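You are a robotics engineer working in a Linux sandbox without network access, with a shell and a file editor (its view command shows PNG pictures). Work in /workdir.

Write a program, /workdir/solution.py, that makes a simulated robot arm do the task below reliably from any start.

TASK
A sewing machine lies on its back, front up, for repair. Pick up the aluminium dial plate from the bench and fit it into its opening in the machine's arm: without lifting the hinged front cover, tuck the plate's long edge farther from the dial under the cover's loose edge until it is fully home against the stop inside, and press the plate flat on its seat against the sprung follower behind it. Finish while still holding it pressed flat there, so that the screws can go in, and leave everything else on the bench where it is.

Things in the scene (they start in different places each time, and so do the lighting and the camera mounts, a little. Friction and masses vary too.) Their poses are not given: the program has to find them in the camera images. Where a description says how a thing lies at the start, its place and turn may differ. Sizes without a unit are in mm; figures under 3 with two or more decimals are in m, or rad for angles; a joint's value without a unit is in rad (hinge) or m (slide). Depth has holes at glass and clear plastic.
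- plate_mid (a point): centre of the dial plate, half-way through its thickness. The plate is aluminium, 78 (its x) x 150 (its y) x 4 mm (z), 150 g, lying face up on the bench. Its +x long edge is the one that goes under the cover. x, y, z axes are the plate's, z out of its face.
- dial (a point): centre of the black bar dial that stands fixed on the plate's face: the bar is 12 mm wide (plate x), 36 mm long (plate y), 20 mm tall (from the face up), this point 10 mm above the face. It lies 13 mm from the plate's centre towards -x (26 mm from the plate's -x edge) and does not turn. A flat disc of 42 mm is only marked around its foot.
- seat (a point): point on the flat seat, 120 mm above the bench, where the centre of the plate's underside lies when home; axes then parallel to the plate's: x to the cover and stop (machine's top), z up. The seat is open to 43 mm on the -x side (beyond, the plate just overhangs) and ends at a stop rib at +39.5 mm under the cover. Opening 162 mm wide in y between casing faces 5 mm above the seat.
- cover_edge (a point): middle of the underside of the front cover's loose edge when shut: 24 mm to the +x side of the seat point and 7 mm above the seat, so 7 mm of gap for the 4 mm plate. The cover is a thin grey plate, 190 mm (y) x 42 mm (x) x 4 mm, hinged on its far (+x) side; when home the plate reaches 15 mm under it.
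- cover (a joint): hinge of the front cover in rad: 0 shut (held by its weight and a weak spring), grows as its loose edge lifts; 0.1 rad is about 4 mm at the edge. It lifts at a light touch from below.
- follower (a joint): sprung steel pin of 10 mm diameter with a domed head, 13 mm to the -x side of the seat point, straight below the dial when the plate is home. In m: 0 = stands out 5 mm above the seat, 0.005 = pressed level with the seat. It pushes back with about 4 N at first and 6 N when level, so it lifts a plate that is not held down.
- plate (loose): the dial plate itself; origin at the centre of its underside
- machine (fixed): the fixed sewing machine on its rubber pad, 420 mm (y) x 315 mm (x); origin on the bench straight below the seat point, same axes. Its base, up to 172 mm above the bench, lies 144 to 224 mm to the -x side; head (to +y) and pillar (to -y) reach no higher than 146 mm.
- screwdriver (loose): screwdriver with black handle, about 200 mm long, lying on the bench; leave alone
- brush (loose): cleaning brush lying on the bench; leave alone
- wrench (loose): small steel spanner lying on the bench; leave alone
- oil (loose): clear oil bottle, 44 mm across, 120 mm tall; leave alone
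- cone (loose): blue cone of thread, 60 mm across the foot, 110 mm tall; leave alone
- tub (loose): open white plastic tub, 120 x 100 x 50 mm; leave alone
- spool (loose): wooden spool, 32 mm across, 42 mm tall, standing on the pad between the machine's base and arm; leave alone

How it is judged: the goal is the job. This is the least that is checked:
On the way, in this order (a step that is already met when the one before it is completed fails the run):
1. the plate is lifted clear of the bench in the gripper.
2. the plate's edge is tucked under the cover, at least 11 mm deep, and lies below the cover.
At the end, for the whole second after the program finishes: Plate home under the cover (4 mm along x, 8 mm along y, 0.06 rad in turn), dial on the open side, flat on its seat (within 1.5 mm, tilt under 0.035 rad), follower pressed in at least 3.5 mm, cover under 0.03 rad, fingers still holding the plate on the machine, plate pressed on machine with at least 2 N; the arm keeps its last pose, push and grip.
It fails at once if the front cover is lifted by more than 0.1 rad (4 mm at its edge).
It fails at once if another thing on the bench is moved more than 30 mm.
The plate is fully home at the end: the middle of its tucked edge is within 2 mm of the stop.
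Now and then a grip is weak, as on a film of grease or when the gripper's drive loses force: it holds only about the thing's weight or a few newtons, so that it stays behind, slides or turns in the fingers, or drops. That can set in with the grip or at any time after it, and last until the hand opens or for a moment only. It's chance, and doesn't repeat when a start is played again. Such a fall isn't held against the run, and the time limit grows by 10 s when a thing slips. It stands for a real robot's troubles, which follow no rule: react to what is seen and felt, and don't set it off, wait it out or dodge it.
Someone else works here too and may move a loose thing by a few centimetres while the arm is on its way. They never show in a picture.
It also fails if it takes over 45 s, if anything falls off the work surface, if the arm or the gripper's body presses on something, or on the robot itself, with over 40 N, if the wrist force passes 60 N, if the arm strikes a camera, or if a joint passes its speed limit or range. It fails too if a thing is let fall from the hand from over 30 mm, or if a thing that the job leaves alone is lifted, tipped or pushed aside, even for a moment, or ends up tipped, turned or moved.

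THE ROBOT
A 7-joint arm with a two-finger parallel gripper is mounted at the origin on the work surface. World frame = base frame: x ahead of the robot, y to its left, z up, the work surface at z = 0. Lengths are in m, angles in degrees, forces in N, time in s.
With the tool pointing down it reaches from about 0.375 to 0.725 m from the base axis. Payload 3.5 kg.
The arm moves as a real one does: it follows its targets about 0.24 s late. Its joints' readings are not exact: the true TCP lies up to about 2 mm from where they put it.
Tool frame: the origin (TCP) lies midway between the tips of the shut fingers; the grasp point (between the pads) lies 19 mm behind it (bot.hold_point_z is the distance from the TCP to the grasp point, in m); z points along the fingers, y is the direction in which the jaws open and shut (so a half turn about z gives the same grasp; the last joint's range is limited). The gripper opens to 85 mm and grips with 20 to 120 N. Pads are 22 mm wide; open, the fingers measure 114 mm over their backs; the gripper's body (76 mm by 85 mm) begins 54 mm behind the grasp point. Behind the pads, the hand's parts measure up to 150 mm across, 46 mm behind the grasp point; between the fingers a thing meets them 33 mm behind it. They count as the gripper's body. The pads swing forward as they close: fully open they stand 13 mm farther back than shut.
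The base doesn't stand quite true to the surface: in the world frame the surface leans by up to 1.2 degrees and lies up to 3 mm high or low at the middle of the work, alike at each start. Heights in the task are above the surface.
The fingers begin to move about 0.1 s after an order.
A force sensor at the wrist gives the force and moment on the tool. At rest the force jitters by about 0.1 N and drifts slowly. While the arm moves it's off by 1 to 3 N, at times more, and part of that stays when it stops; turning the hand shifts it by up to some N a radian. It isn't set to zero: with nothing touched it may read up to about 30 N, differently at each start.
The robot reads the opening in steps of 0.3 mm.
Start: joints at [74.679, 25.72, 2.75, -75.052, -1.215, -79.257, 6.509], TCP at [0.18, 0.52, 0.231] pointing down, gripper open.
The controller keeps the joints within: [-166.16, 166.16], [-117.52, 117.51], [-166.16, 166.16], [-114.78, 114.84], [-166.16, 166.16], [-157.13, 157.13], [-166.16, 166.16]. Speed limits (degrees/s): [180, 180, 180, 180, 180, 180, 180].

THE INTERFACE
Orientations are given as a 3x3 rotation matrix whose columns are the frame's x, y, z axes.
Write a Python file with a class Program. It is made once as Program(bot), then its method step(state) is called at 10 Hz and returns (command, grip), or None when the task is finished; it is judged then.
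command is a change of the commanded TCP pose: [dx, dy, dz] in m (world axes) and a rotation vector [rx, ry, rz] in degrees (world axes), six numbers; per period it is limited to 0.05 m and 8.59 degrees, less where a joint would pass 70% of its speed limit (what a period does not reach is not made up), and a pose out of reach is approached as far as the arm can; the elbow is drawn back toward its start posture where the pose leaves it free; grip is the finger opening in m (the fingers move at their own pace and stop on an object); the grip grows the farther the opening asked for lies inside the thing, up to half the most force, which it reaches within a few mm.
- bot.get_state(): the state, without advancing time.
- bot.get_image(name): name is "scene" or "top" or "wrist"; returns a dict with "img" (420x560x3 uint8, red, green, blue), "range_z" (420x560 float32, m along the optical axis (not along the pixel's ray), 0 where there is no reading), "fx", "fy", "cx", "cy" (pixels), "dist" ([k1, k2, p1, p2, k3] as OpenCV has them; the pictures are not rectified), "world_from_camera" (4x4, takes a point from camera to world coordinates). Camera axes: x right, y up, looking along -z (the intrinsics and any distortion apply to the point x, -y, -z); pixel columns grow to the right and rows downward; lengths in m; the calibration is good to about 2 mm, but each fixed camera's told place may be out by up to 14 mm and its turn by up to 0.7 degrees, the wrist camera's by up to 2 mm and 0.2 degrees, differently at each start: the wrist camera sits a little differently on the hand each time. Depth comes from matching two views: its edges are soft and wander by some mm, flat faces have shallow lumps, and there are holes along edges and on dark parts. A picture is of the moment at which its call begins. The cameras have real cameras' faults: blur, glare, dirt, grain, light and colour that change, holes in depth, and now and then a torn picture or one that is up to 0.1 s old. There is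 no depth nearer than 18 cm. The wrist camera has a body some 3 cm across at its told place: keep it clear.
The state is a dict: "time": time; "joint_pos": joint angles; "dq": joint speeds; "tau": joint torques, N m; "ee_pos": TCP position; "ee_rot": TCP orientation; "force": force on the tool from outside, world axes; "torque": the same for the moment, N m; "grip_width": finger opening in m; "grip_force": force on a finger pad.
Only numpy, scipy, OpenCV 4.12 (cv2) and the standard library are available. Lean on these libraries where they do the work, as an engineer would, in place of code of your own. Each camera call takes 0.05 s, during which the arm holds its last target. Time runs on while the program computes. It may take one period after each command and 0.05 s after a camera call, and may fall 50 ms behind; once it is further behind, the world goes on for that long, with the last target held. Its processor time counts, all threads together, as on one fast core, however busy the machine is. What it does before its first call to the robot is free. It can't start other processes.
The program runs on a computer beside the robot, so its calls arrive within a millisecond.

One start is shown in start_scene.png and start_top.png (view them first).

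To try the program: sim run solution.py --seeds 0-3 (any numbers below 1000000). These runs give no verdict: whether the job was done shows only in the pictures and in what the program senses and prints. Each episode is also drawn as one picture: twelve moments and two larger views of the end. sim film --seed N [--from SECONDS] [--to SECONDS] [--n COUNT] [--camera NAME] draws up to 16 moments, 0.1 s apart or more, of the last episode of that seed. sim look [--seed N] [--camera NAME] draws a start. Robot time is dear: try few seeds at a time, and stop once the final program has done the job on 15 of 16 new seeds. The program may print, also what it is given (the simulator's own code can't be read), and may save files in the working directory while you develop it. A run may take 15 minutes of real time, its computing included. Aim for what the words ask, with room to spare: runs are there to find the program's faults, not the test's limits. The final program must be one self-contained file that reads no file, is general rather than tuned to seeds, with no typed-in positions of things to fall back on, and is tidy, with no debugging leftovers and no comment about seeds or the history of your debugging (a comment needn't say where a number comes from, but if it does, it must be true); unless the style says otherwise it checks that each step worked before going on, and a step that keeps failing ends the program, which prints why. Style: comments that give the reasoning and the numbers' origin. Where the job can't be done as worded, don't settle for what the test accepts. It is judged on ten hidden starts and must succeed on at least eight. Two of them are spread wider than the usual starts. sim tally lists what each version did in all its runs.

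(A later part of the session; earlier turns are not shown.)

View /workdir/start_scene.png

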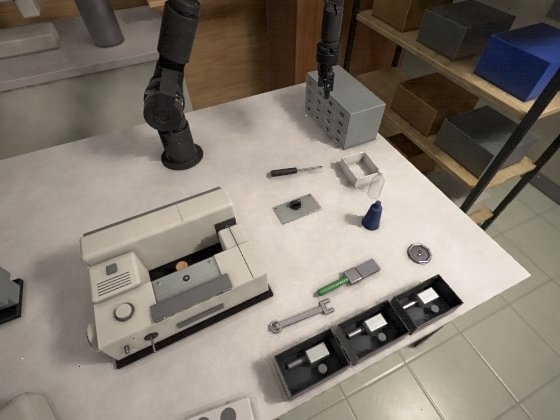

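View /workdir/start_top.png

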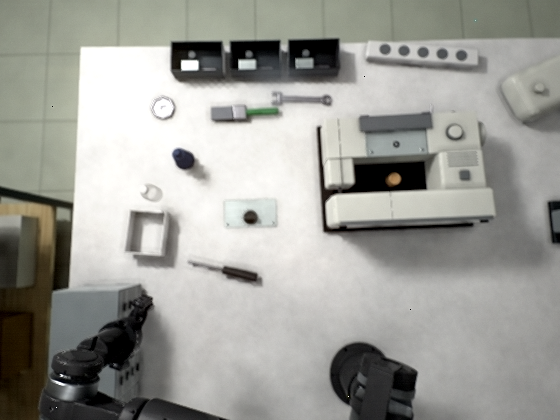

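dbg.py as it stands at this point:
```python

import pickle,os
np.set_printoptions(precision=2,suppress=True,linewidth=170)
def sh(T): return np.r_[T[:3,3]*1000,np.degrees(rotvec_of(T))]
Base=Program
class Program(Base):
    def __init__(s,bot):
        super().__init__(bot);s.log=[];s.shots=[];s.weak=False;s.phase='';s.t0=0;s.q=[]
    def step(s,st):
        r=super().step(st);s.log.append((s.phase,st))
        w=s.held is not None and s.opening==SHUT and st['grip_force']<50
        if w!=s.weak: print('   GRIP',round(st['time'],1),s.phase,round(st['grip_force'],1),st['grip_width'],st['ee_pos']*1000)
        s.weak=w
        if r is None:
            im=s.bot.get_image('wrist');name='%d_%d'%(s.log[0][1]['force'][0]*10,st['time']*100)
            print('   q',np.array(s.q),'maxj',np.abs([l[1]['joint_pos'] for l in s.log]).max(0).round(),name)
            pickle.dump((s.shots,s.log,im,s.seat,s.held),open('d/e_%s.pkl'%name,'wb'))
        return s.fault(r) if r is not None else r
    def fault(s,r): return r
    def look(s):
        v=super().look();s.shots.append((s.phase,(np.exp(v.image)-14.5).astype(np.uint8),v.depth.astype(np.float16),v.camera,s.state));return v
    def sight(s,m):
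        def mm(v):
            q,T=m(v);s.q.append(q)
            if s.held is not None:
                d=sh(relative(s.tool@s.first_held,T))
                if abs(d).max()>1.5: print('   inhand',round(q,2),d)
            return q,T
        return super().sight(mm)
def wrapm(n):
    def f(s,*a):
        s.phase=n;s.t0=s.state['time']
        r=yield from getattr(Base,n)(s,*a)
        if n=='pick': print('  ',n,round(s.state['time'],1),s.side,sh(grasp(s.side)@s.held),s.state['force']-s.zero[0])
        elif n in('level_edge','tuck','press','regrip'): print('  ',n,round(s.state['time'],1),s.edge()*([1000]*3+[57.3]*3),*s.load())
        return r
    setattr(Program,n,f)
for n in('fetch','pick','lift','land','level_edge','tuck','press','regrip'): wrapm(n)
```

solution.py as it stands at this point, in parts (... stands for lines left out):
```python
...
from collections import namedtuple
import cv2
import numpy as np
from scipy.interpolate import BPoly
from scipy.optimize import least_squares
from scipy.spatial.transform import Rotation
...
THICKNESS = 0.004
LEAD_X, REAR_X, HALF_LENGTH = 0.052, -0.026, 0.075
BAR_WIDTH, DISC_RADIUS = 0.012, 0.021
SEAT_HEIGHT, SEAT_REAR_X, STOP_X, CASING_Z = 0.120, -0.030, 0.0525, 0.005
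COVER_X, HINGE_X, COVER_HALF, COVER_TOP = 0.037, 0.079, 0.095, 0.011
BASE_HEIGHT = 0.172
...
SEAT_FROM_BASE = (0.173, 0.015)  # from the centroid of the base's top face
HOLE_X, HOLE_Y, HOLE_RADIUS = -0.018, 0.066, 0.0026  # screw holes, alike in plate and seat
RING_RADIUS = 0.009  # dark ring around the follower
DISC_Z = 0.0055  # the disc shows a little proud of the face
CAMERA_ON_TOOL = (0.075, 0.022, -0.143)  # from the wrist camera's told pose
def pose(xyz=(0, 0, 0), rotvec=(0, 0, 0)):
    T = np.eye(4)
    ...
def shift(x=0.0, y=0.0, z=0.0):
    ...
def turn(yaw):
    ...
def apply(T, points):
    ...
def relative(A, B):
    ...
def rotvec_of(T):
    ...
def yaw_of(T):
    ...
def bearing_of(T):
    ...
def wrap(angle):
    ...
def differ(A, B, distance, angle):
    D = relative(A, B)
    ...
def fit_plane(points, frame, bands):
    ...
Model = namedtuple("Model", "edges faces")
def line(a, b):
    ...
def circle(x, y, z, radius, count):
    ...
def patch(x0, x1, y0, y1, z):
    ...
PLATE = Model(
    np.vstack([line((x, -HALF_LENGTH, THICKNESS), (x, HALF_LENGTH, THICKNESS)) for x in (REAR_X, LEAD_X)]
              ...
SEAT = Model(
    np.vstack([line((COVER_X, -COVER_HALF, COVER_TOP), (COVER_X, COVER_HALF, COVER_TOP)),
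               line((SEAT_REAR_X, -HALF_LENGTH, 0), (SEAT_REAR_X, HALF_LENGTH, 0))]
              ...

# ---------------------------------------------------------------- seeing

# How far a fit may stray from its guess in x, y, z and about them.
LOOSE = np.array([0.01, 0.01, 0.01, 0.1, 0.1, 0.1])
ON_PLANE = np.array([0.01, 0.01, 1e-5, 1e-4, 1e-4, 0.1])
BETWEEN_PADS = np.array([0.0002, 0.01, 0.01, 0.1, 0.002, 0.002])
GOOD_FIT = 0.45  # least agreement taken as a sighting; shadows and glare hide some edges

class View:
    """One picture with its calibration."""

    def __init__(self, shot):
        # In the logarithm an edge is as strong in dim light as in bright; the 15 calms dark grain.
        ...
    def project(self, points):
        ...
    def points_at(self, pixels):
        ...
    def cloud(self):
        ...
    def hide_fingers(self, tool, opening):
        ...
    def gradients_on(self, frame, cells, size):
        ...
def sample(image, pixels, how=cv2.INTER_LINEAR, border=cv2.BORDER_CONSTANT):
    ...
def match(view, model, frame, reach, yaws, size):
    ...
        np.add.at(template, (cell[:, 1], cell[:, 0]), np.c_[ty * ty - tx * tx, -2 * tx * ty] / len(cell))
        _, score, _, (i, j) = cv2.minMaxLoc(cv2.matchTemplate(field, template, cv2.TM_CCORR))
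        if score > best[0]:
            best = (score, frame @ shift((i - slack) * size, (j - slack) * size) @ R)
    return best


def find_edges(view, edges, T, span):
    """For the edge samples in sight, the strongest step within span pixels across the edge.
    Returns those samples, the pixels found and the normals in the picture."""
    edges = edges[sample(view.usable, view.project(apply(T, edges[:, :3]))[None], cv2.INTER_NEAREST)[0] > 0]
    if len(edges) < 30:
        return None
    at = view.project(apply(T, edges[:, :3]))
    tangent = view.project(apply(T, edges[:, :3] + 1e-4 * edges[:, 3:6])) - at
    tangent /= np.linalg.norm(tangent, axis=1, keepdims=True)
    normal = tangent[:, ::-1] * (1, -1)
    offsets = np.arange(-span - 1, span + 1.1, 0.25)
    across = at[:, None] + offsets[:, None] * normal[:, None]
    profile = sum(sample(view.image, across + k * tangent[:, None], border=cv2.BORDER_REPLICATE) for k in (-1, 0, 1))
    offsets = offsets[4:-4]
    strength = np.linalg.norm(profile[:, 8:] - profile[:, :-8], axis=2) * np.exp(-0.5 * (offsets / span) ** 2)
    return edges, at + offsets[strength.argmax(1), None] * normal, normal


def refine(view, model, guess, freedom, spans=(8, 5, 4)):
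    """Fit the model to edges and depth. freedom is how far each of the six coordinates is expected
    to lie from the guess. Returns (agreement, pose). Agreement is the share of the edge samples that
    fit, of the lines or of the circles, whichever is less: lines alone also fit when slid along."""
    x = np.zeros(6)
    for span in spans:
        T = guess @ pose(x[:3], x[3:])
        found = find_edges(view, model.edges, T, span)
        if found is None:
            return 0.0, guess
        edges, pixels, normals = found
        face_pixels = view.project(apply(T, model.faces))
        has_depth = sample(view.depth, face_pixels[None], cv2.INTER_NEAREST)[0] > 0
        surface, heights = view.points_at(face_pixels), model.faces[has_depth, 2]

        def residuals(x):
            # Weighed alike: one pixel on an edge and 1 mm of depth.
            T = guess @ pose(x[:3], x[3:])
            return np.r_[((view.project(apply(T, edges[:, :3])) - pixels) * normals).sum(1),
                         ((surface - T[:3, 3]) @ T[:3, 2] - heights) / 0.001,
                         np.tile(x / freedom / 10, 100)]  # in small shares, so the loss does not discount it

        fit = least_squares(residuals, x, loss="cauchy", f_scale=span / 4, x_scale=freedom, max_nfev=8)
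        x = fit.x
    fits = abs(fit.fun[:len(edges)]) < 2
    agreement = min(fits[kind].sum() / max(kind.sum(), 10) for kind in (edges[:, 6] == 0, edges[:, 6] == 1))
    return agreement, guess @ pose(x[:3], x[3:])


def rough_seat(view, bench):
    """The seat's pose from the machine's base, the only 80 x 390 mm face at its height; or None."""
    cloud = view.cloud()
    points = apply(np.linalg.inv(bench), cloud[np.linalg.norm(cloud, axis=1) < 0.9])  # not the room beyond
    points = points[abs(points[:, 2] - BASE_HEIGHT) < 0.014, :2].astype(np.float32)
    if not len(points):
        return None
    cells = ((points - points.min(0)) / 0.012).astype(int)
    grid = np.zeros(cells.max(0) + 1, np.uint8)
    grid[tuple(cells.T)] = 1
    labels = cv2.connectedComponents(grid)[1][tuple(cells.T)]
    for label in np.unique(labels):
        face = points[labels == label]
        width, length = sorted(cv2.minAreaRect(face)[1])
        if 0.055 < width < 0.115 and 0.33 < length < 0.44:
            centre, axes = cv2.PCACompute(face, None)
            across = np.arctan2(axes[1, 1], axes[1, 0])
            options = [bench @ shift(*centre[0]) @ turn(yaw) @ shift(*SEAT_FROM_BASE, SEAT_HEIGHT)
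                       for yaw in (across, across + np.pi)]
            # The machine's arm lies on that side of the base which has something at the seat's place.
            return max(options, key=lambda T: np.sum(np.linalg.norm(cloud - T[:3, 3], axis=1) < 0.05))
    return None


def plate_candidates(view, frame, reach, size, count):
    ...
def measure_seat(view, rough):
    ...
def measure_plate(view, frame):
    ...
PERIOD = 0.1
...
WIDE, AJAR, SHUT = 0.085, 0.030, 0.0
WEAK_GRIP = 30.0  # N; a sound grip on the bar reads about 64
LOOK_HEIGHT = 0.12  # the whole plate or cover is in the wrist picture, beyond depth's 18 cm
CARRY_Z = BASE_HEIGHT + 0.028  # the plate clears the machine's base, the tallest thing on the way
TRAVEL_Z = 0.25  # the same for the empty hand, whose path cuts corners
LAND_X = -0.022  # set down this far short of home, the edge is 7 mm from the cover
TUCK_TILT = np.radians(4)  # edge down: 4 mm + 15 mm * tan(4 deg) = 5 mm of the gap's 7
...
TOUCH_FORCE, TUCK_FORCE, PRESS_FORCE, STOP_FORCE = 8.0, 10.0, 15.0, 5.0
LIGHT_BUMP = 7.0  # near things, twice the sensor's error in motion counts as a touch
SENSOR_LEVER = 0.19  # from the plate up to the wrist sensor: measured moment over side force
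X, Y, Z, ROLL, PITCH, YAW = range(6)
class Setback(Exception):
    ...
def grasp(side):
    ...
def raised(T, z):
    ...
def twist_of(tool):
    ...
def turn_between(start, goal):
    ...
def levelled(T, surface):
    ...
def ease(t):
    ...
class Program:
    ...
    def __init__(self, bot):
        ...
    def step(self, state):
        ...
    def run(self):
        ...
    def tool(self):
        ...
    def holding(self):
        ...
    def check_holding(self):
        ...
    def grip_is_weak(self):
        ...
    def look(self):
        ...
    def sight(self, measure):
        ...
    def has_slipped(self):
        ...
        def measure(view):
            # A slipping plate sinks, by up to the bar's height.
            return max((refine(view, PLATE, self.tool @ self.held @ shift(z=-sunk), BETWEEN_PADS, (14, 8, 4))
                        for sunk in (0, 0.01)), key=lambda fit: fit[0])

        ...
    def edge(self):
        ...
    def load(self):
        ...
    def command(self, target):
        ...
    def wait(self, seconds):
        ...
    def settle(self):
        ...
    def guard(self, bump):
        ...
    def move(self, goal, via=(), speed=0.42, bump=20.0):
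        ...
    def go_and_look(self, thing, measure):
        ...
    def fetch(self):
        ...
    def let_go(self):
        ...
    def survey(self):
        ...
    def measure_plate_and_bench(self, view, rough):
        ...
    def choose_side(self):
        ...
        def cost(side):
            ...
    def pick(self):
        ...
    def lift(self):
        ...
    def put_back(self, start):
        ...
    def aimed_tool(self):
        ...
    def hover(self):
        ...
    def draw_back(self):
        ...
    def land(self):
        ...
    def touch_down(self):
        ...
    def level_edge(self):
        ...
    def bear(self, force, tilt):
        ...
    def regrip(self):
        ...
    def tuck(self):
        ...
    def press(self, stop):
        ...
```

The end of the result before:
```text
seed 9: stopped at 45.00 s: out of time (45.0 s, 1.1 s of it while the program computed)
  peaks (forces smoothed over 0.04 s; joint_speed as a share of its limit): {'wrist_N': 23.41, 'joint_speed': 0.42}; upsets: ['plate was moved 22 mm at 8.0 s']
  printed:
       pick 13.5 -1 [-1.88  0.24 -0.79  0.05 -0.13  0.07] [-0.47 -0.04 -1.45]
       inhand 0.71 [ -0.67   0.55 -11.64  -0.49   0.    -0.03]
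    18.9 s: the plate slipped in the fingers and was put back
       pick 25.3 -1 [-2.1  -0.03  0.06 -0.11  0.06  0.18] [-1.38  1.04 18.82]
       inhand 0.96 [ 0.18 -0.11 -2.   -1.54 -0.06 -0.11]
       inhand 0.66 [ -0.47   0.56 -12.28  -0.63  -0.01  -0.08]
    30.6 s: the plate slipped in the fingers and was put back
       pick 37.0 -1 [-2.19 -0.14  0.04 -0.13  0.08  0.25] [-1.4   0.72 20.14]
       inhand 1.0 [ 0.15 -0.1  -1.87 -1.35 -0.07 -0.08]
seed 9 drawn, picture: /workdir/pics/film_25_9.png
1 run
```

```bash
cd /workdir; cat t.py > fF.py; cat >> fF.py <<'E'
_s=Base.step
Base.step=lambda s,st: None if st['time']>16.5 else _s(s,st)
E
sim run fF.py --seeds 9
cat > ih.py <<'E'
from solution import *
import pickle,glob,os
np.set_printoptions(precision=2,suppress=True,linewidth=170)
def sh(T): return np.r_[T[:3,3]*1000,np.degrees(rotvec_of(T))]
def mk(s,im):
    c=dict(im);c['img']=s[1];c['range_z']=s[2].astype(np.float32);c['world_from_camera']=s[3]@np.diag([1.,-1,-1,1]);v=View(c)
    T=shift(*s[4]['ee_pos']);T[:3,:3]=s[4]['ee_rot'];v.hide_fingers(T,s[4]['grip_width']);return v,T
if __name__=='__main__':
  for f in sorted(glob.glob('d/e_*'),key=os.path.getmtime):
    S,L,im,seat,held=pickle.load(open(f,'rb'));I=[]
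    if held is None: continue
    for s in S:
        if s[0] in('lift','land'):
            v,T=mk(s,im);o=s[1][...,::-1].copy();out=[]
            for sunk,sp,col in((0,(4,3),(0,255,0)),(0,(14,8,4),(255,0,0)),(.01,(14,8,4),(0,0,255))):
                q,P=refine(v,PLATE,T@held@shift(z=-sunk),BETWEEN_PADS,sp);out+=[round(q,2),sh(relative(T@held,P))[1:4]]
                for p in np.rint(v.project(apply(P,PLATE.edges[:,:3]))).astype(int): cv2.circle(o,tuple(p),1,col)
            print(f[4:-4],s[0],*out);I.append(o)
  cv2.imwrite('pics/a.png',cv2.resize(np.hstack(I),None,fx=1.5,fy=1.5))
E
python3 ih.py
```

View /workdir/pics/a.png

```text
seed 9: ran (17.92 s, 0.77 s of it while the program computed)
  peaks (forces smoothed over 0.04 s; joint_speed as a share of its limit): {'wrist_N': 4.37, 'joint_speed': 0.4}; upsets: ['plate was moved 22 mm at 8.0 s']
  printed:
       pick 13.5 -1 [-1.9   0.21 -0.75  0.05 -0.13  0.11] [-0.22 -0.21 -1.58]
       inhand 1.0 [ 0.07 -0.11 -1.6  -1.45 -0.06 -0.06]
       q [0.99 0.94 0.96 1.   1.   0.62] maxj [75. 47. 23. 88. 15. 89. 77.] -68_1656
seed 9 drawn, picture: /workdir/pics/film_26_9.png
1 run
62_2336 lift 0.94 [-0.15 -0.53 -0.69] 1.0 [-0.11 -1.49  0.28] 1.0 [-0.11 -1.47  0.26]
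62_2336 lift 1.0 [ 0.03 -0.91  0.98] 0.99 [ 0.04 -0.94  1.07] 0.99 [ 0.04 -0.93  1.06]
62_2336 land 1.0 [ 0.16 -0.87  1.21] 1.0 [ 0.18 -0.81  1.2 ] 1.0 [ 0.18 -0.86  1.23]
-5_2256 lift 1.0 [ 0.01 -2.38  1.04] 1.0 [ 0.01 -2.37  0.93] 1.0 [ 0.   -2.38  0.92]
-5_2256 lift 0.98 [ 0.26 -1.84  0.93] 0.96 [ 0.24 -1.95  1.06] 0.96 [ 0.24 -1.99  1.09]
-5_2256 land 1.0 [ 0.19 -1.9   0.58] 1.0 [ 0.2  -1.95  0.65] 1.0 [ 0.2  -1.96  0.61]
-154_2795 lift 0.84 [ 0.11 -0.73 -0.38] 0.84 [ 0.1  -0.76 -0.4 ] 0.78 [ -0.23 -13.23  -3.9 ]
-154_2795 lift 0.87 [-0.46  0.39 -0.38] 0.84 [-0.4   0.6  -0.21] 0.51 [ -0.79 -12.24  -3.92]
-154_2795 land 1.0 [-0.06  0.34 -0.07] 1.0 [-0.09  0.4   0.04] 1.0 [-0.09  0.35 -0.05]
29_3715 lift 0.96 [ 0.32 -1.71  0.29] 0.9 [ 0.5  -1.07  0.63] 0.92 [ 0.52 -1.08  0.64]
29_3715 lift 1.0 [ 0.61 -0.85  0.91] 0.61 [ 0.43 -0.02 -2.55] 0.61 [ 0.44  0.01 -2.61]
29_3715 land 0.88 [ 0.32 -3.07 -1.89] 1.0 [ 0.36 -6.56 -0.45] 1.0 [ 0.36 -6.59 -0.4 ]
29_3715 land 1.0 [ 0.05 -0.41 -0.51] 1.0 [ 0.08 -0.42 -0.5 ] 1.0 [ 0.07 -0.41 -0.5 ]
36_2325 lift 0.99 [ 0.05 -1.2   0.19] 0.97 [ 0.12 -1.87  1.05] 0.97 [ 0.12 -1.89  1.08]
36_2325 lift 0.87 [ 0.42 -1.16  0.64] 0.84 [ 0.41 -1.17  0.6 ] 0.84 [ 0.41 -1.19  0.65]
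36_2325 land 1.0 [ 0.15 -1.13  1.  ] 1.0 [ 0.15 -1.18  1.07] 1.0 [ 0.16 -1.15  1.04]
-68_3886 lift 0.93 [ 0.16 -3.65 -0.16] 0.94 [ 0.09 -6.08 -0.67] 0.93 [ 0.1  -6.21 -0.5 ]
-68_3886 land 0.58 [-0.12 -1.71 -0.99] 0.98 [ 0.05 -6.07  0.75] 0.98 [ 0.05 -6.08  0.76]
-68_3886 land 0.93 [ 0.31 -0.5   0.49] 0.93 [ 0.35 -0.38  0.31] 0.93 [ 0.35 -0.4   0.31]
-102_3087 lift 1.0 [ 0.09 -1.98  0.06] 1.0 [ 0.1  -1.97  0.1 ] 1.0 [ 0.09 -1.98  0.09]
-102_3087 lift 0.55 [-0.2  -1.95  0.42] 0.45 [-0.18 -1.94  0.41] 0.45 [-0.18 -1.99  0.37]
-102_3087 land 0.96 [ 0.16 -1.53  0.  ] 1.0 [ 0.11 -1.5   0.11] 1.0 [ 0.11 -1.53  0.08]
54_2399 lift 0.96 [ 0.06 -0.43  0.61] 1.0 [ 0.06 -0.78  0.49] 0.6 [  0.21 -11.44   1.21]
54_2399 lift 1.0 [ 0.08 -0.22  0.44] 1.0 [ 0.06 -0.38  0.29] 0.49 [  0.23 -10.63   1.03]
54_2399 land 0.97 [-0.53 -0.09 -0.2 ] 0.97 [-0.54 -0.24 -0.43] 0.46 [ -0.5  -10.81   0.71]
-68_1656 lift 1.0 [-0.09 -1.46 -1.29] 1.0 [-0.11 -1.6  -1.45] 0.62 [ -0.44 -13.99  -4.62]
-68_1656 lift 0.99 [ 0.03 -0.33 -0.16] 0.62 [ 0.42 -0.27  0.  ] 0.6 [  0.58 -11.32   0.01]
```

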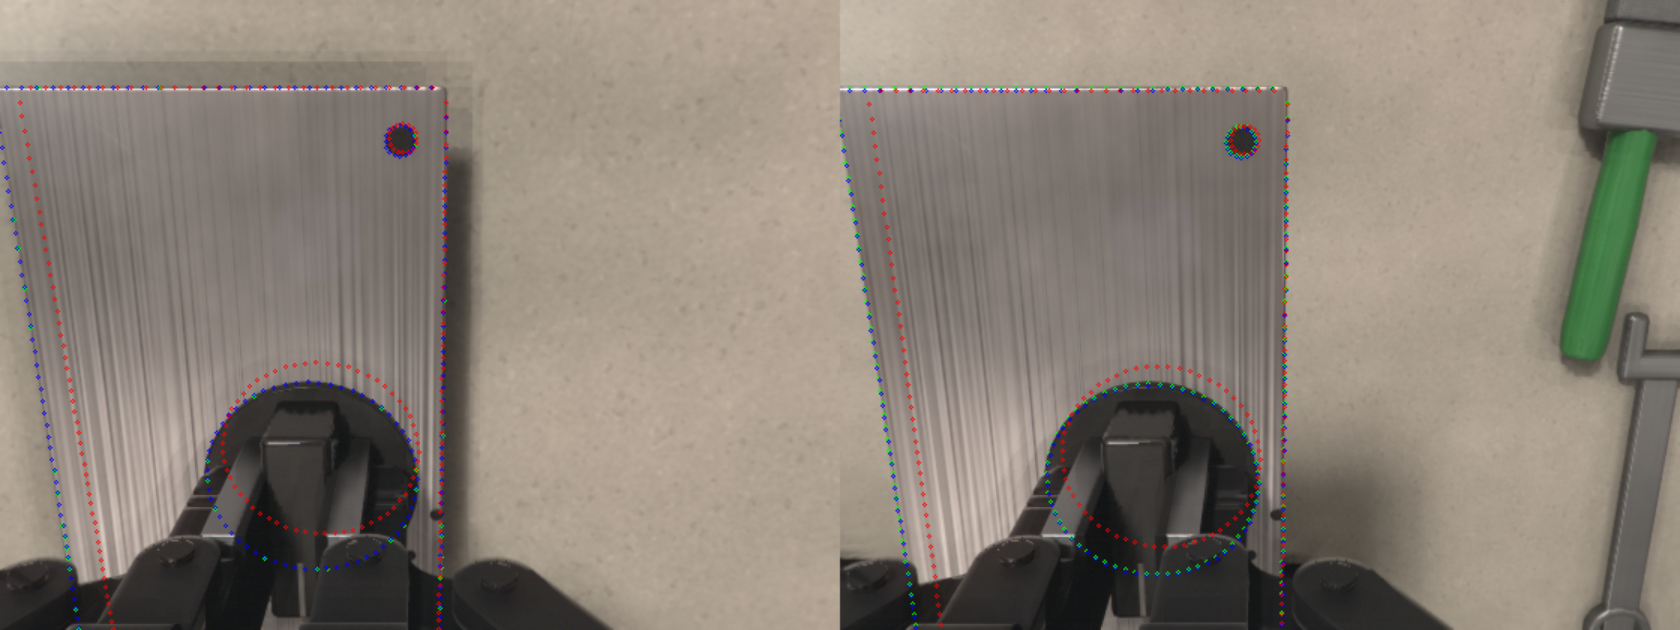

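```bash
cd /workdir; python3 - <<'E'
s=open('p1.py').read()
def r(a,b):
    global s
    assert s.count(a)==1,a
    s=s.replace(a,b)
r('''Returns (agreement, pose). Agreement is the share of the edge samples that
    fit, of the lines or of the circles, whichever is less: lines alone also fit when slid along."""''','Returns (agreement, pose)."""')
a=s.index('        fit = least_squares');b=s.index('def rough_seat')
s=s[:a]+'''        x = least_squares(residuals, x, loss="cauchy", f_scale=span / 4, x_scale=freedom, max_nfev=8).x
    T = guess @ pose(x[:3], x[3:])
    return agreement_of(view, model, T), T


def agreement_of(view, model, T):
    """Share of the circles' rims in sight that show at least 15 % darker 1 mm inside than 1 mm outside.
    Lines are no test: they also fit when slid along, and on the streaks of brushed metal."""
    rims = in_sight(view, model.edges[model.edges[:, 6] == 1], T)
    if len(rims) < 15:
        return 0.0
    outward = 0.001 * np.cross(rims[:, 3:6], (0, 0, 1))
    pixels = view.project(apply(T, [rims[:, :3] - outward, rims[:, :3] + outward]))
    inside, outside = sample(view.image, pixels).mean(2)
    return np.mean(outside - inside > 0.15)


'''+s[b:]
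r('''    edges = edges[sample(view.usable, view.project(apply(T, edges[:, :3]))[None], cv2.INTER_NEAREST)[0] > 0]
''','''    edges = in_sight(view, edges, T)
''')
r('def find_edges(','''def in_sight(view, edges, T):
    return edges[sample(view.usable, view.project(apply(T, edges[:, :3]))[None], cv2.INTER_NEAREST)[0] > 0]


def find_edges(''')
r('GOOD_FIT = 0.45  # least agreement taken as a sighting; shadows and glare hide some edges','GOOD_FIT = 0.7  # least agreement taken as a sighting; a dark disc without the screw holes gives 0.65')
open('p1.py','w').write(s)
s=open('p2.py').read()
r('''            # A slipping plate sinks, by up to the bar's height.
            return max((refine(view, PLATE, self.tool @ self.held @ shift(z=-sunk), BETWEEN_PADS, (14, 8, 4))
                        for sunk in (0, 0.01)), key=lambda fit: fit[0])
''','''            for sunk in (0, 0.007, 0.014):  # a slipping plate sinks, by up to the bar's height
                fit = refine(view, PLATE, self.tool @ self.held @ shift(z=-sunk), BETWEEN_PADS, (10, 6, 4, 3))
                if fit[0] > GOOD_FIT:
                    break
            return fit
''')
open('p2.py','w').write(s)
E
cat p1.py p2.py > solution.py; cat solution.py dbg.py > t.py
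sed -i 's/((0,(4,3),(0,255,0)),(0,(14,8,4),(255,0,0)),(.01,(14,8,4),(0,0,255)))/[(k,(10,6,4,3),(0,0,255)) for k in(0,.007,.014)]/' ih.py; python3 ih.py
cat > ih2.py <<'E'
from ih import *
for f in sorted(glob.glob('d/e_*'),key=os.path.getmtime):
    S,L,im,seat,held=pickle.load(open(f,'rb'))
    v,T=mk(S[0],im);q0,_=measure_seat(v,seat@shift(.02,-.02,.003)@turn(.03))
    v,T=mk(S[1],im);q1,P=measure_plate(v,shift(*T[:2,3]))
    v,T=mk(S[2],im);q2,_=refine(v,PLATE,P,ON_PLANE,(16,8,4));w=[]
    for d in(shift(y=.012),shift(x=.012),shift(y=-.02),shift(-.008,.008)):
        q,Q=refine(v,PLATE,P@d,ON_PLANE,(16,8,4));w.append(q*(not differ(P@d,Q,.005,.087)))
    v,T=mk(S[3],im);q3,_=refine(v,PLATE,P,ON_PLANE,(16,8,4))
    print(f,np.array([q0,q1,q2,q3]),'wrong',np.array(w))
for f in sorted(glob.glob('d/w_*')):
    L,(x,y,_),(seat,my)=pickle.load(open(f,'rb'))
    print(np.array([(measure_plate(View(c),shift(x,y)) if k<3 else measure_seat(View(c),shift(*seat[:3])@turn(my)))[0] for k,(c,st) in enumerate(L)]))
E
python3 ih2.py
```

```text
62_2336 lift 1.0 [-0.11 -1.58  0.32] 1.0 [-0.11 -1.54  0.26] 0.18 [-0.08 -7.03 -0.84]
62_2336 lift 1.0 [ 0.03 -0.92  1.01] 1.0 [ 0.03 -0.91  1.02] 0.18 [-0.16 -5.34 -1.48]
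62_2336 land 1.0 [ 0.16 -0.91  1.26] 1.0 [ 0.17 -0.93  1.31] 0.09 [  0.13 -10.82   1.69]
-5_2256 lift 1.0 [ 0.02 -2.38  1.01] 1.0 [ 0.02 -2.39  1.02] 0.14 [-0.03 -9.34  0.59]
-5_2256 lift 0.97 [ 0.24 -1.96  1.04] 1.0 [ 0.26 -1.92  1.01] 0.11 [ 0.42 -8.84  0.64]
-5_2256 land 1.0 [ 0.19 -2.03  0.76] 1.0 [ 0.18 -1.98  0.65] 0.2 [  0.12 -10.3   -0.7 ]
-154_2795 lift 1.0 [ 0.11 -0.73 -0.37] 1.0 [0.29 0.75 4.17] 0.49 [ -0.29 -13.71  -4.2 ]
-154_2795 lift 1.0 [-0.49  0.31 -0.46] 1.0 [-0.48  0.32 -0.4 ] 0.46 [ -0.94 -12.65  -4.25]
-154_2795 land 1.0 [-0.06  0.45  0.01] 1.0 [-0.06  0.4  -0.03] 0.59 [ -0.33 -11.46  -3.25]
29_3715 lift 0.97 [ 0.55 -1.23  0.98] 1.0 [ 0.57 -1.23  0.97] 0.74 [ 0.26  0.88 -4.51]
29_3715 lift 0.97 [ 0.64 -1.13  1.16] 0.97 [ 0.64 -1.16  1.19] 1.0 [ 0.49 -0.43 -1.15]
29_3715 land 1.0 [ 0.36 -6.62 -0.41] 1.0 [ 0.36 -6.62 -0.39] 1.0 [ 0.36 -6.61 -0.41]
29_3715 land 1.0 [ 0.07 -0.37 -0.51] 1.0 [ 0.06 -0.41 -0.52] 1.0 [ 0.06 -0.49 -0.41]
36_2325 lift 1.0 [ 0.09 -1.68  0.77] 1.0 [ 0.09 -1.56  0.61] 1.0 [-0.01 -1.63 -0.19]
36_2325 lift 1.0 [ 0.4  -1.14  0.54] 1.0 [ 0.4  -1.15  0.55] 1.0 [ 0.41 -1.19  0.65]
36_2325 land 0.97 [ 0.15 -1.19  1.08] 0.97 [ 0.16 -1.18  1.08] 0.67 [-0.07 -2.7  -1.66]
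-68_3886 lift 1.0 [ 0.1  -6.19 -0.59] 1.0 [ 0.1  -6.25 -0.56] 1.0 [ 0.1  -6.32 -0.46]
-68_3886 land 1.0 [ 0.03 -6.08  0.77] 1.0 [ 0.03 -6.08  0.76] 1.0 [ 0.04 -6.12  0.83]
-68_3886 land 1.0 [ 0.4  -0.34  0.29] 1.0 [ 0.4  -0.33  0.26] 0.68 [-0.15 -0.62 -3.48]
-102_3087 lift 1.0 [ 0.09 -2.01  0.05] 1.0 [ 0.08 -2.01  0.04] 0.54 [ -0.03 -13.85  -2.07]
-102_3087 lift 1.0 [-0.21 -2.    0.37] 1.0 [-0.2  -2.01  0.38] 0.35 [ -0.34 -14.51  -1.63]
-102_3087 land 1.0 [ 0.15 -1.49  0.06] 1.0 [ 0.15 -1.48  0.12] 0.6 [ -0.05 -11.34  -3.24]
54_2399 lift 1.0 [ 0.07 -0.6   0.55] 1.0 [0.17 0.68 4.2 ] 0.57 [  0.19 -11.54   1.24]
54_2399 lift 1.0 [ 0.08 -0.21  0.51] 1.0 [0.21 0.6  3.95] 0.6 [  0.23 -10.59   1.09]
54_2399 land 1.0 [-0.54 -0.1  -0.24] 1.0 [-0.54 -0.12 -0.28] 0.36 [ -0.53 -10.92   0.68]
-68_1656 lift 1.0 [-0.11 -1.61 -1.45] 1.0 [-0.13 -1.61 -1.52] 0.38 [  0.24 -12.75   3.5 ]
-68_1656 lift 1.0 [ 0.47 -0.08  0.2 ] 1.0 [ 0.46 -0.13  0.12] 0.4 [  0.76 -11.77   4.5 ]
d/e_62_2336.pkl [1.   0.92 0.91 1.  ] wrong [0.11 0.12 0.   0.04]
d/e_-5_2256.pkl [1.   0.93 0.96 1.  ] wrong [0.2  0.06 0.04 0.14]
d/e_-154_2795.pkl [0.79 0.93 0.96 1.  ] wrong [0.07 0.1  0.06 0.31]
d/e_29_3715.pkl [1.   0.93 0.98 1.  ] wrong [0.08 0.08 0.03 0.22]
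d/e_36_2325.pkl [1.   0.95 0.98 1.  ] wrong [0.16 0.15 0.   0.26]
d/e_-68_3886.pkl [1.   0.91 0.98 1.  ] wrong [0.08 0.08 0.04 0.19]
d/e_-2_3536.pkl [1.   0.93 0.94 1.  ] wrong [0.17 0.06 0.09 0.15]
d/e_-102_3087.pkl [1.   0.96 0.98 1.  ] wrong [0.06 0.18 0.07 0.3 ]
d/e_54_2399.pkl [1.   0.93 0.98 1.  ] wrong [0.29 0.09 0.07 0.2 ]
d/e_-68_1656.pkl [1.   0.95 0.96 1.  ] wrong [0.11 0.22 0.01 0.16]
[0.97 0.93 0.97 1.   1.  ]
[0.95 0.93 0.95 1.   1.  ]
[0.95 0.95 0.95 1.   1.  ]
```

```bash
cd /workdir; python3 - <<'E'
from ih import *
S,L,im,seat,held=pickle.load(open('d/e_-154_2795.pkl','rb'));v,T=mk(S[0],im);q,P=measure_seat(v,seat);o=S[0][1][...,::-1].copy();o2=o.copy()
for p in np.rint(v.project(apply(P,SEAT.edges[:,:3]))).astype(int): cv2.circle(o,tuple(p),0,(0,0,255))
cv2.imwrite('pics/a.png',cv2.resize(np.hstack([o2,o]),None,fx=1.5,fy=1.5))
for n,k in(('C','def fault(s,r):\n    if not'),('D','ol=Program.land'),('A','def fault(s,r):\n    if not')):
    s=open(f'f{n}.py').read();tail=s[s.index(k):]
    if n=='A': tail=tail.replace("y<0.29 and s.tool[2,3]>.18","s.tool[2,3]>.16")
    open(f'f{n}.py','w').write(open('t.py').read()+tail)
E
sim run fA.py --seeds 9; sim run fC.py --seeds 10; sim run fD.py --seeds 11
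```

View /workdir/pics/a.png

```text
seed 9: ran (36.58 s, 0.92 s of it while the program computed)
  peaks (forces smoothed over 0.04 s; joint_speed as a share of its limit): {'wrist_N': 26.58, 'joint_speed': 0.41}; upsets: ['plate was moved 22 mm at 8.0 s']
  printed:
       pick 13.6 -1 [-1.92  0.16 -0.71  0.04 -0.1   0.16] [-0.29 -0.11 -1.35]
       INJECT 15.2667
       INJECT 15.3667
       GRIP 15.5 lift 0.0 0.01585 [578.23 244.01 189.68]
       INJECT 15.4667
       inhand 0.0 [  2.06  -1.17 -23.93  -5.23   0.02   0.06]
       inhand 0.0 [  0.6   -1.26 -22.78  -6.36   0.03   0.14]
       inhand 0.0 [  1.53  -0.53 -24.21  -5.51   0.02   0.15]
    16.3 s: the plate is not in the fingers
       GRIP 16.3 fetch 0.0 0.0 [577.   242.45 199.76]
       pick 22.1 -1 [-2.06 -0.04  0.1  -0.08 -0.04  0.13] [-1.69  0.68 18.94]
       level_edge 31.3 [-22.4   -0.06   0.03  -0.61   3.9    0.03] [-1.13  0.79 10.62] [ 0.26 -0.06  0.01]
       tuck 33.7 [-0.27 -0.1  -0.01 -0.69  4.17 -0.03] [-8.81  1.71 13.29] [ 0.6   1.48 -0.04]
       press 35.2 [-0.08 -0.29 -0.05 -0.76  0.01 -0.02] [-3.    1.35 13.77] [ 0.6   0.34 -0.  ]
    Done: the plate is home and held flat.
       q [1.   0.95 0.96 1.   1.   0.   0.   0.   0.93 0.94 1.   1.   1.   1.  ] maxj [75. 48. 23. 88. 15. 89. 82.] -68_3522
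seed 9 drawn, picture: /workdir/pics/film_27_9.png
1 run
seed 10: stopped at 45.00 s: out of time (45.0 s, 2.2 s of it while the program computed)
  peaks (forces smoothed over 0.04 s; joint_speed as a share of its limit): {'wrist_N': 28.24, 'joint_speed': 0.3}
  printed:
       pick 13.1 -1 [-0.29 -0.21 -1.05  0.06  0.02  0.41] [ 0.59  0.22 15.69]
       INJECT 17.4167
       INJECT 17.5667
       GRIP 17.7 land 0.0 0.01585 [ 533.07 -198.22  148.99]
       INJECT 17.6667
    18.3 s: the plate is not in the fingers
       GRIP 18.3 fetch 0.0 0.0 [ 532.28 -199.52  142.07]
       pick 26.4 -1 [-0.2  -0.07 -1.3   0.16  0.36  0.04] [-0.95 -0.45 16.74]
       level_edge 30.3 [-21.91  -0.14  -1.05  -0.04   3.99   0.01] [-1.32  0.75 12.38] [ 0.12 -0.09  0.  ]
       tuck 32.7 [-0.73 -0.69 -1.19 -0.04  4.5  -0.16] [-9.42  1.2  16.18] [0.18 1.34 0.01]
    37.7 s: the plate does not stay flat against the stop
       level_edge 42.8 [-21.89  -0.39  -1.06  -0.01   3.97  -0.01] [-1.01  1.02 12.3 ] [ 0.09 -0.08 -0.01]
seed 10 drawn, picture: /workdir/pics/film_28_10.png
1 run
seed 11: stopped at 45.00 s: out of time (45.0 s, 0.66 s of it while the program computed)
  peaks (forces smoothed over 0.04 s; joint_speed as a share of its limit): {'wrist_N': 30.94, 'joint_speed': 0.31}
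  printed:
       pick 14.1 -1 [-1.92  0.21 -0.61  0.03  0.19  0.11] [ 0.9   1.82 11.44]
       inhand 1.0 [-0.14  0.15 -2.   -0.   -0.03  0.08]
       inhand 1.0 [ 0.41 -0.15 -2.03  0.3   0.02  0.01]
       inhand 1.0 [-0.19  0.21 -1.52 -0.06 -0.05  0.05]
       level_edge 23.3 [-22.4   -0.21   1.45   1.97   3.91   0.08] [-0.93  2.34 18.9 ] [ 0.45 -0.29  0.05]
    23.3 s: the plate came down with one end on the casing
       inhand 1.0 [-0.16  0.25 -1.51 -0.09 -0.06  0.04]
       level_edge 27.3 [-21.72  -0.15  -0.57  -0.04   3.95   0.01] [-1.06  1.41 14.24] [ 0.27 -0.12 -0.  ]
    28.5 s: the grip has given way; gripping anew on the seat
       GRIP 29.9 regrip 8.1 0.030115 [ 525.56 -222.73  119.23]
       GRIP 30.2 regrip 73.2 0.010778 [ 529.8  -224.18  119.87]
       regrip 30.4 [-3.46 -1.79 -0.23 -0.22 -0.21  0.05] [-0.5   1.46 25.18] [ 0.29 -0.04  0.01]
       tuck 31.7 [ 0.43 -1.93 -0.67 -0.08  4.34 -0.11] [-8.18  1.67 19.38] [0.17 1.13 0.07]
    32.4 s: the grip has given way; gripping anew on the seat
       GRIP 33.1 regrip 11.2 0.029798 [ 527.94 -224.48  119.22]
       GRIP 33.4 regrip 78.4 0.010461 [ 533.5  -225.77  119.82]
       regrip 33.6 [ 0.46 -2.7  -0.48 -0.37  0.07 -0.02] [-0.5   1.68 26.71] [ 0.24 -0.03  0.01]
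    37.9 s: the plate does not stay flat against the stop
       level_edge 43.3 [-21.71  -0.44  -0.98  -0.41   3.97   0.13] [-2.09  0.83 17.64] [ 0.17 -0.18 -0.01]
seed 11 drawn, picture: /workdir/pics/film_29_11.png
1 run
```

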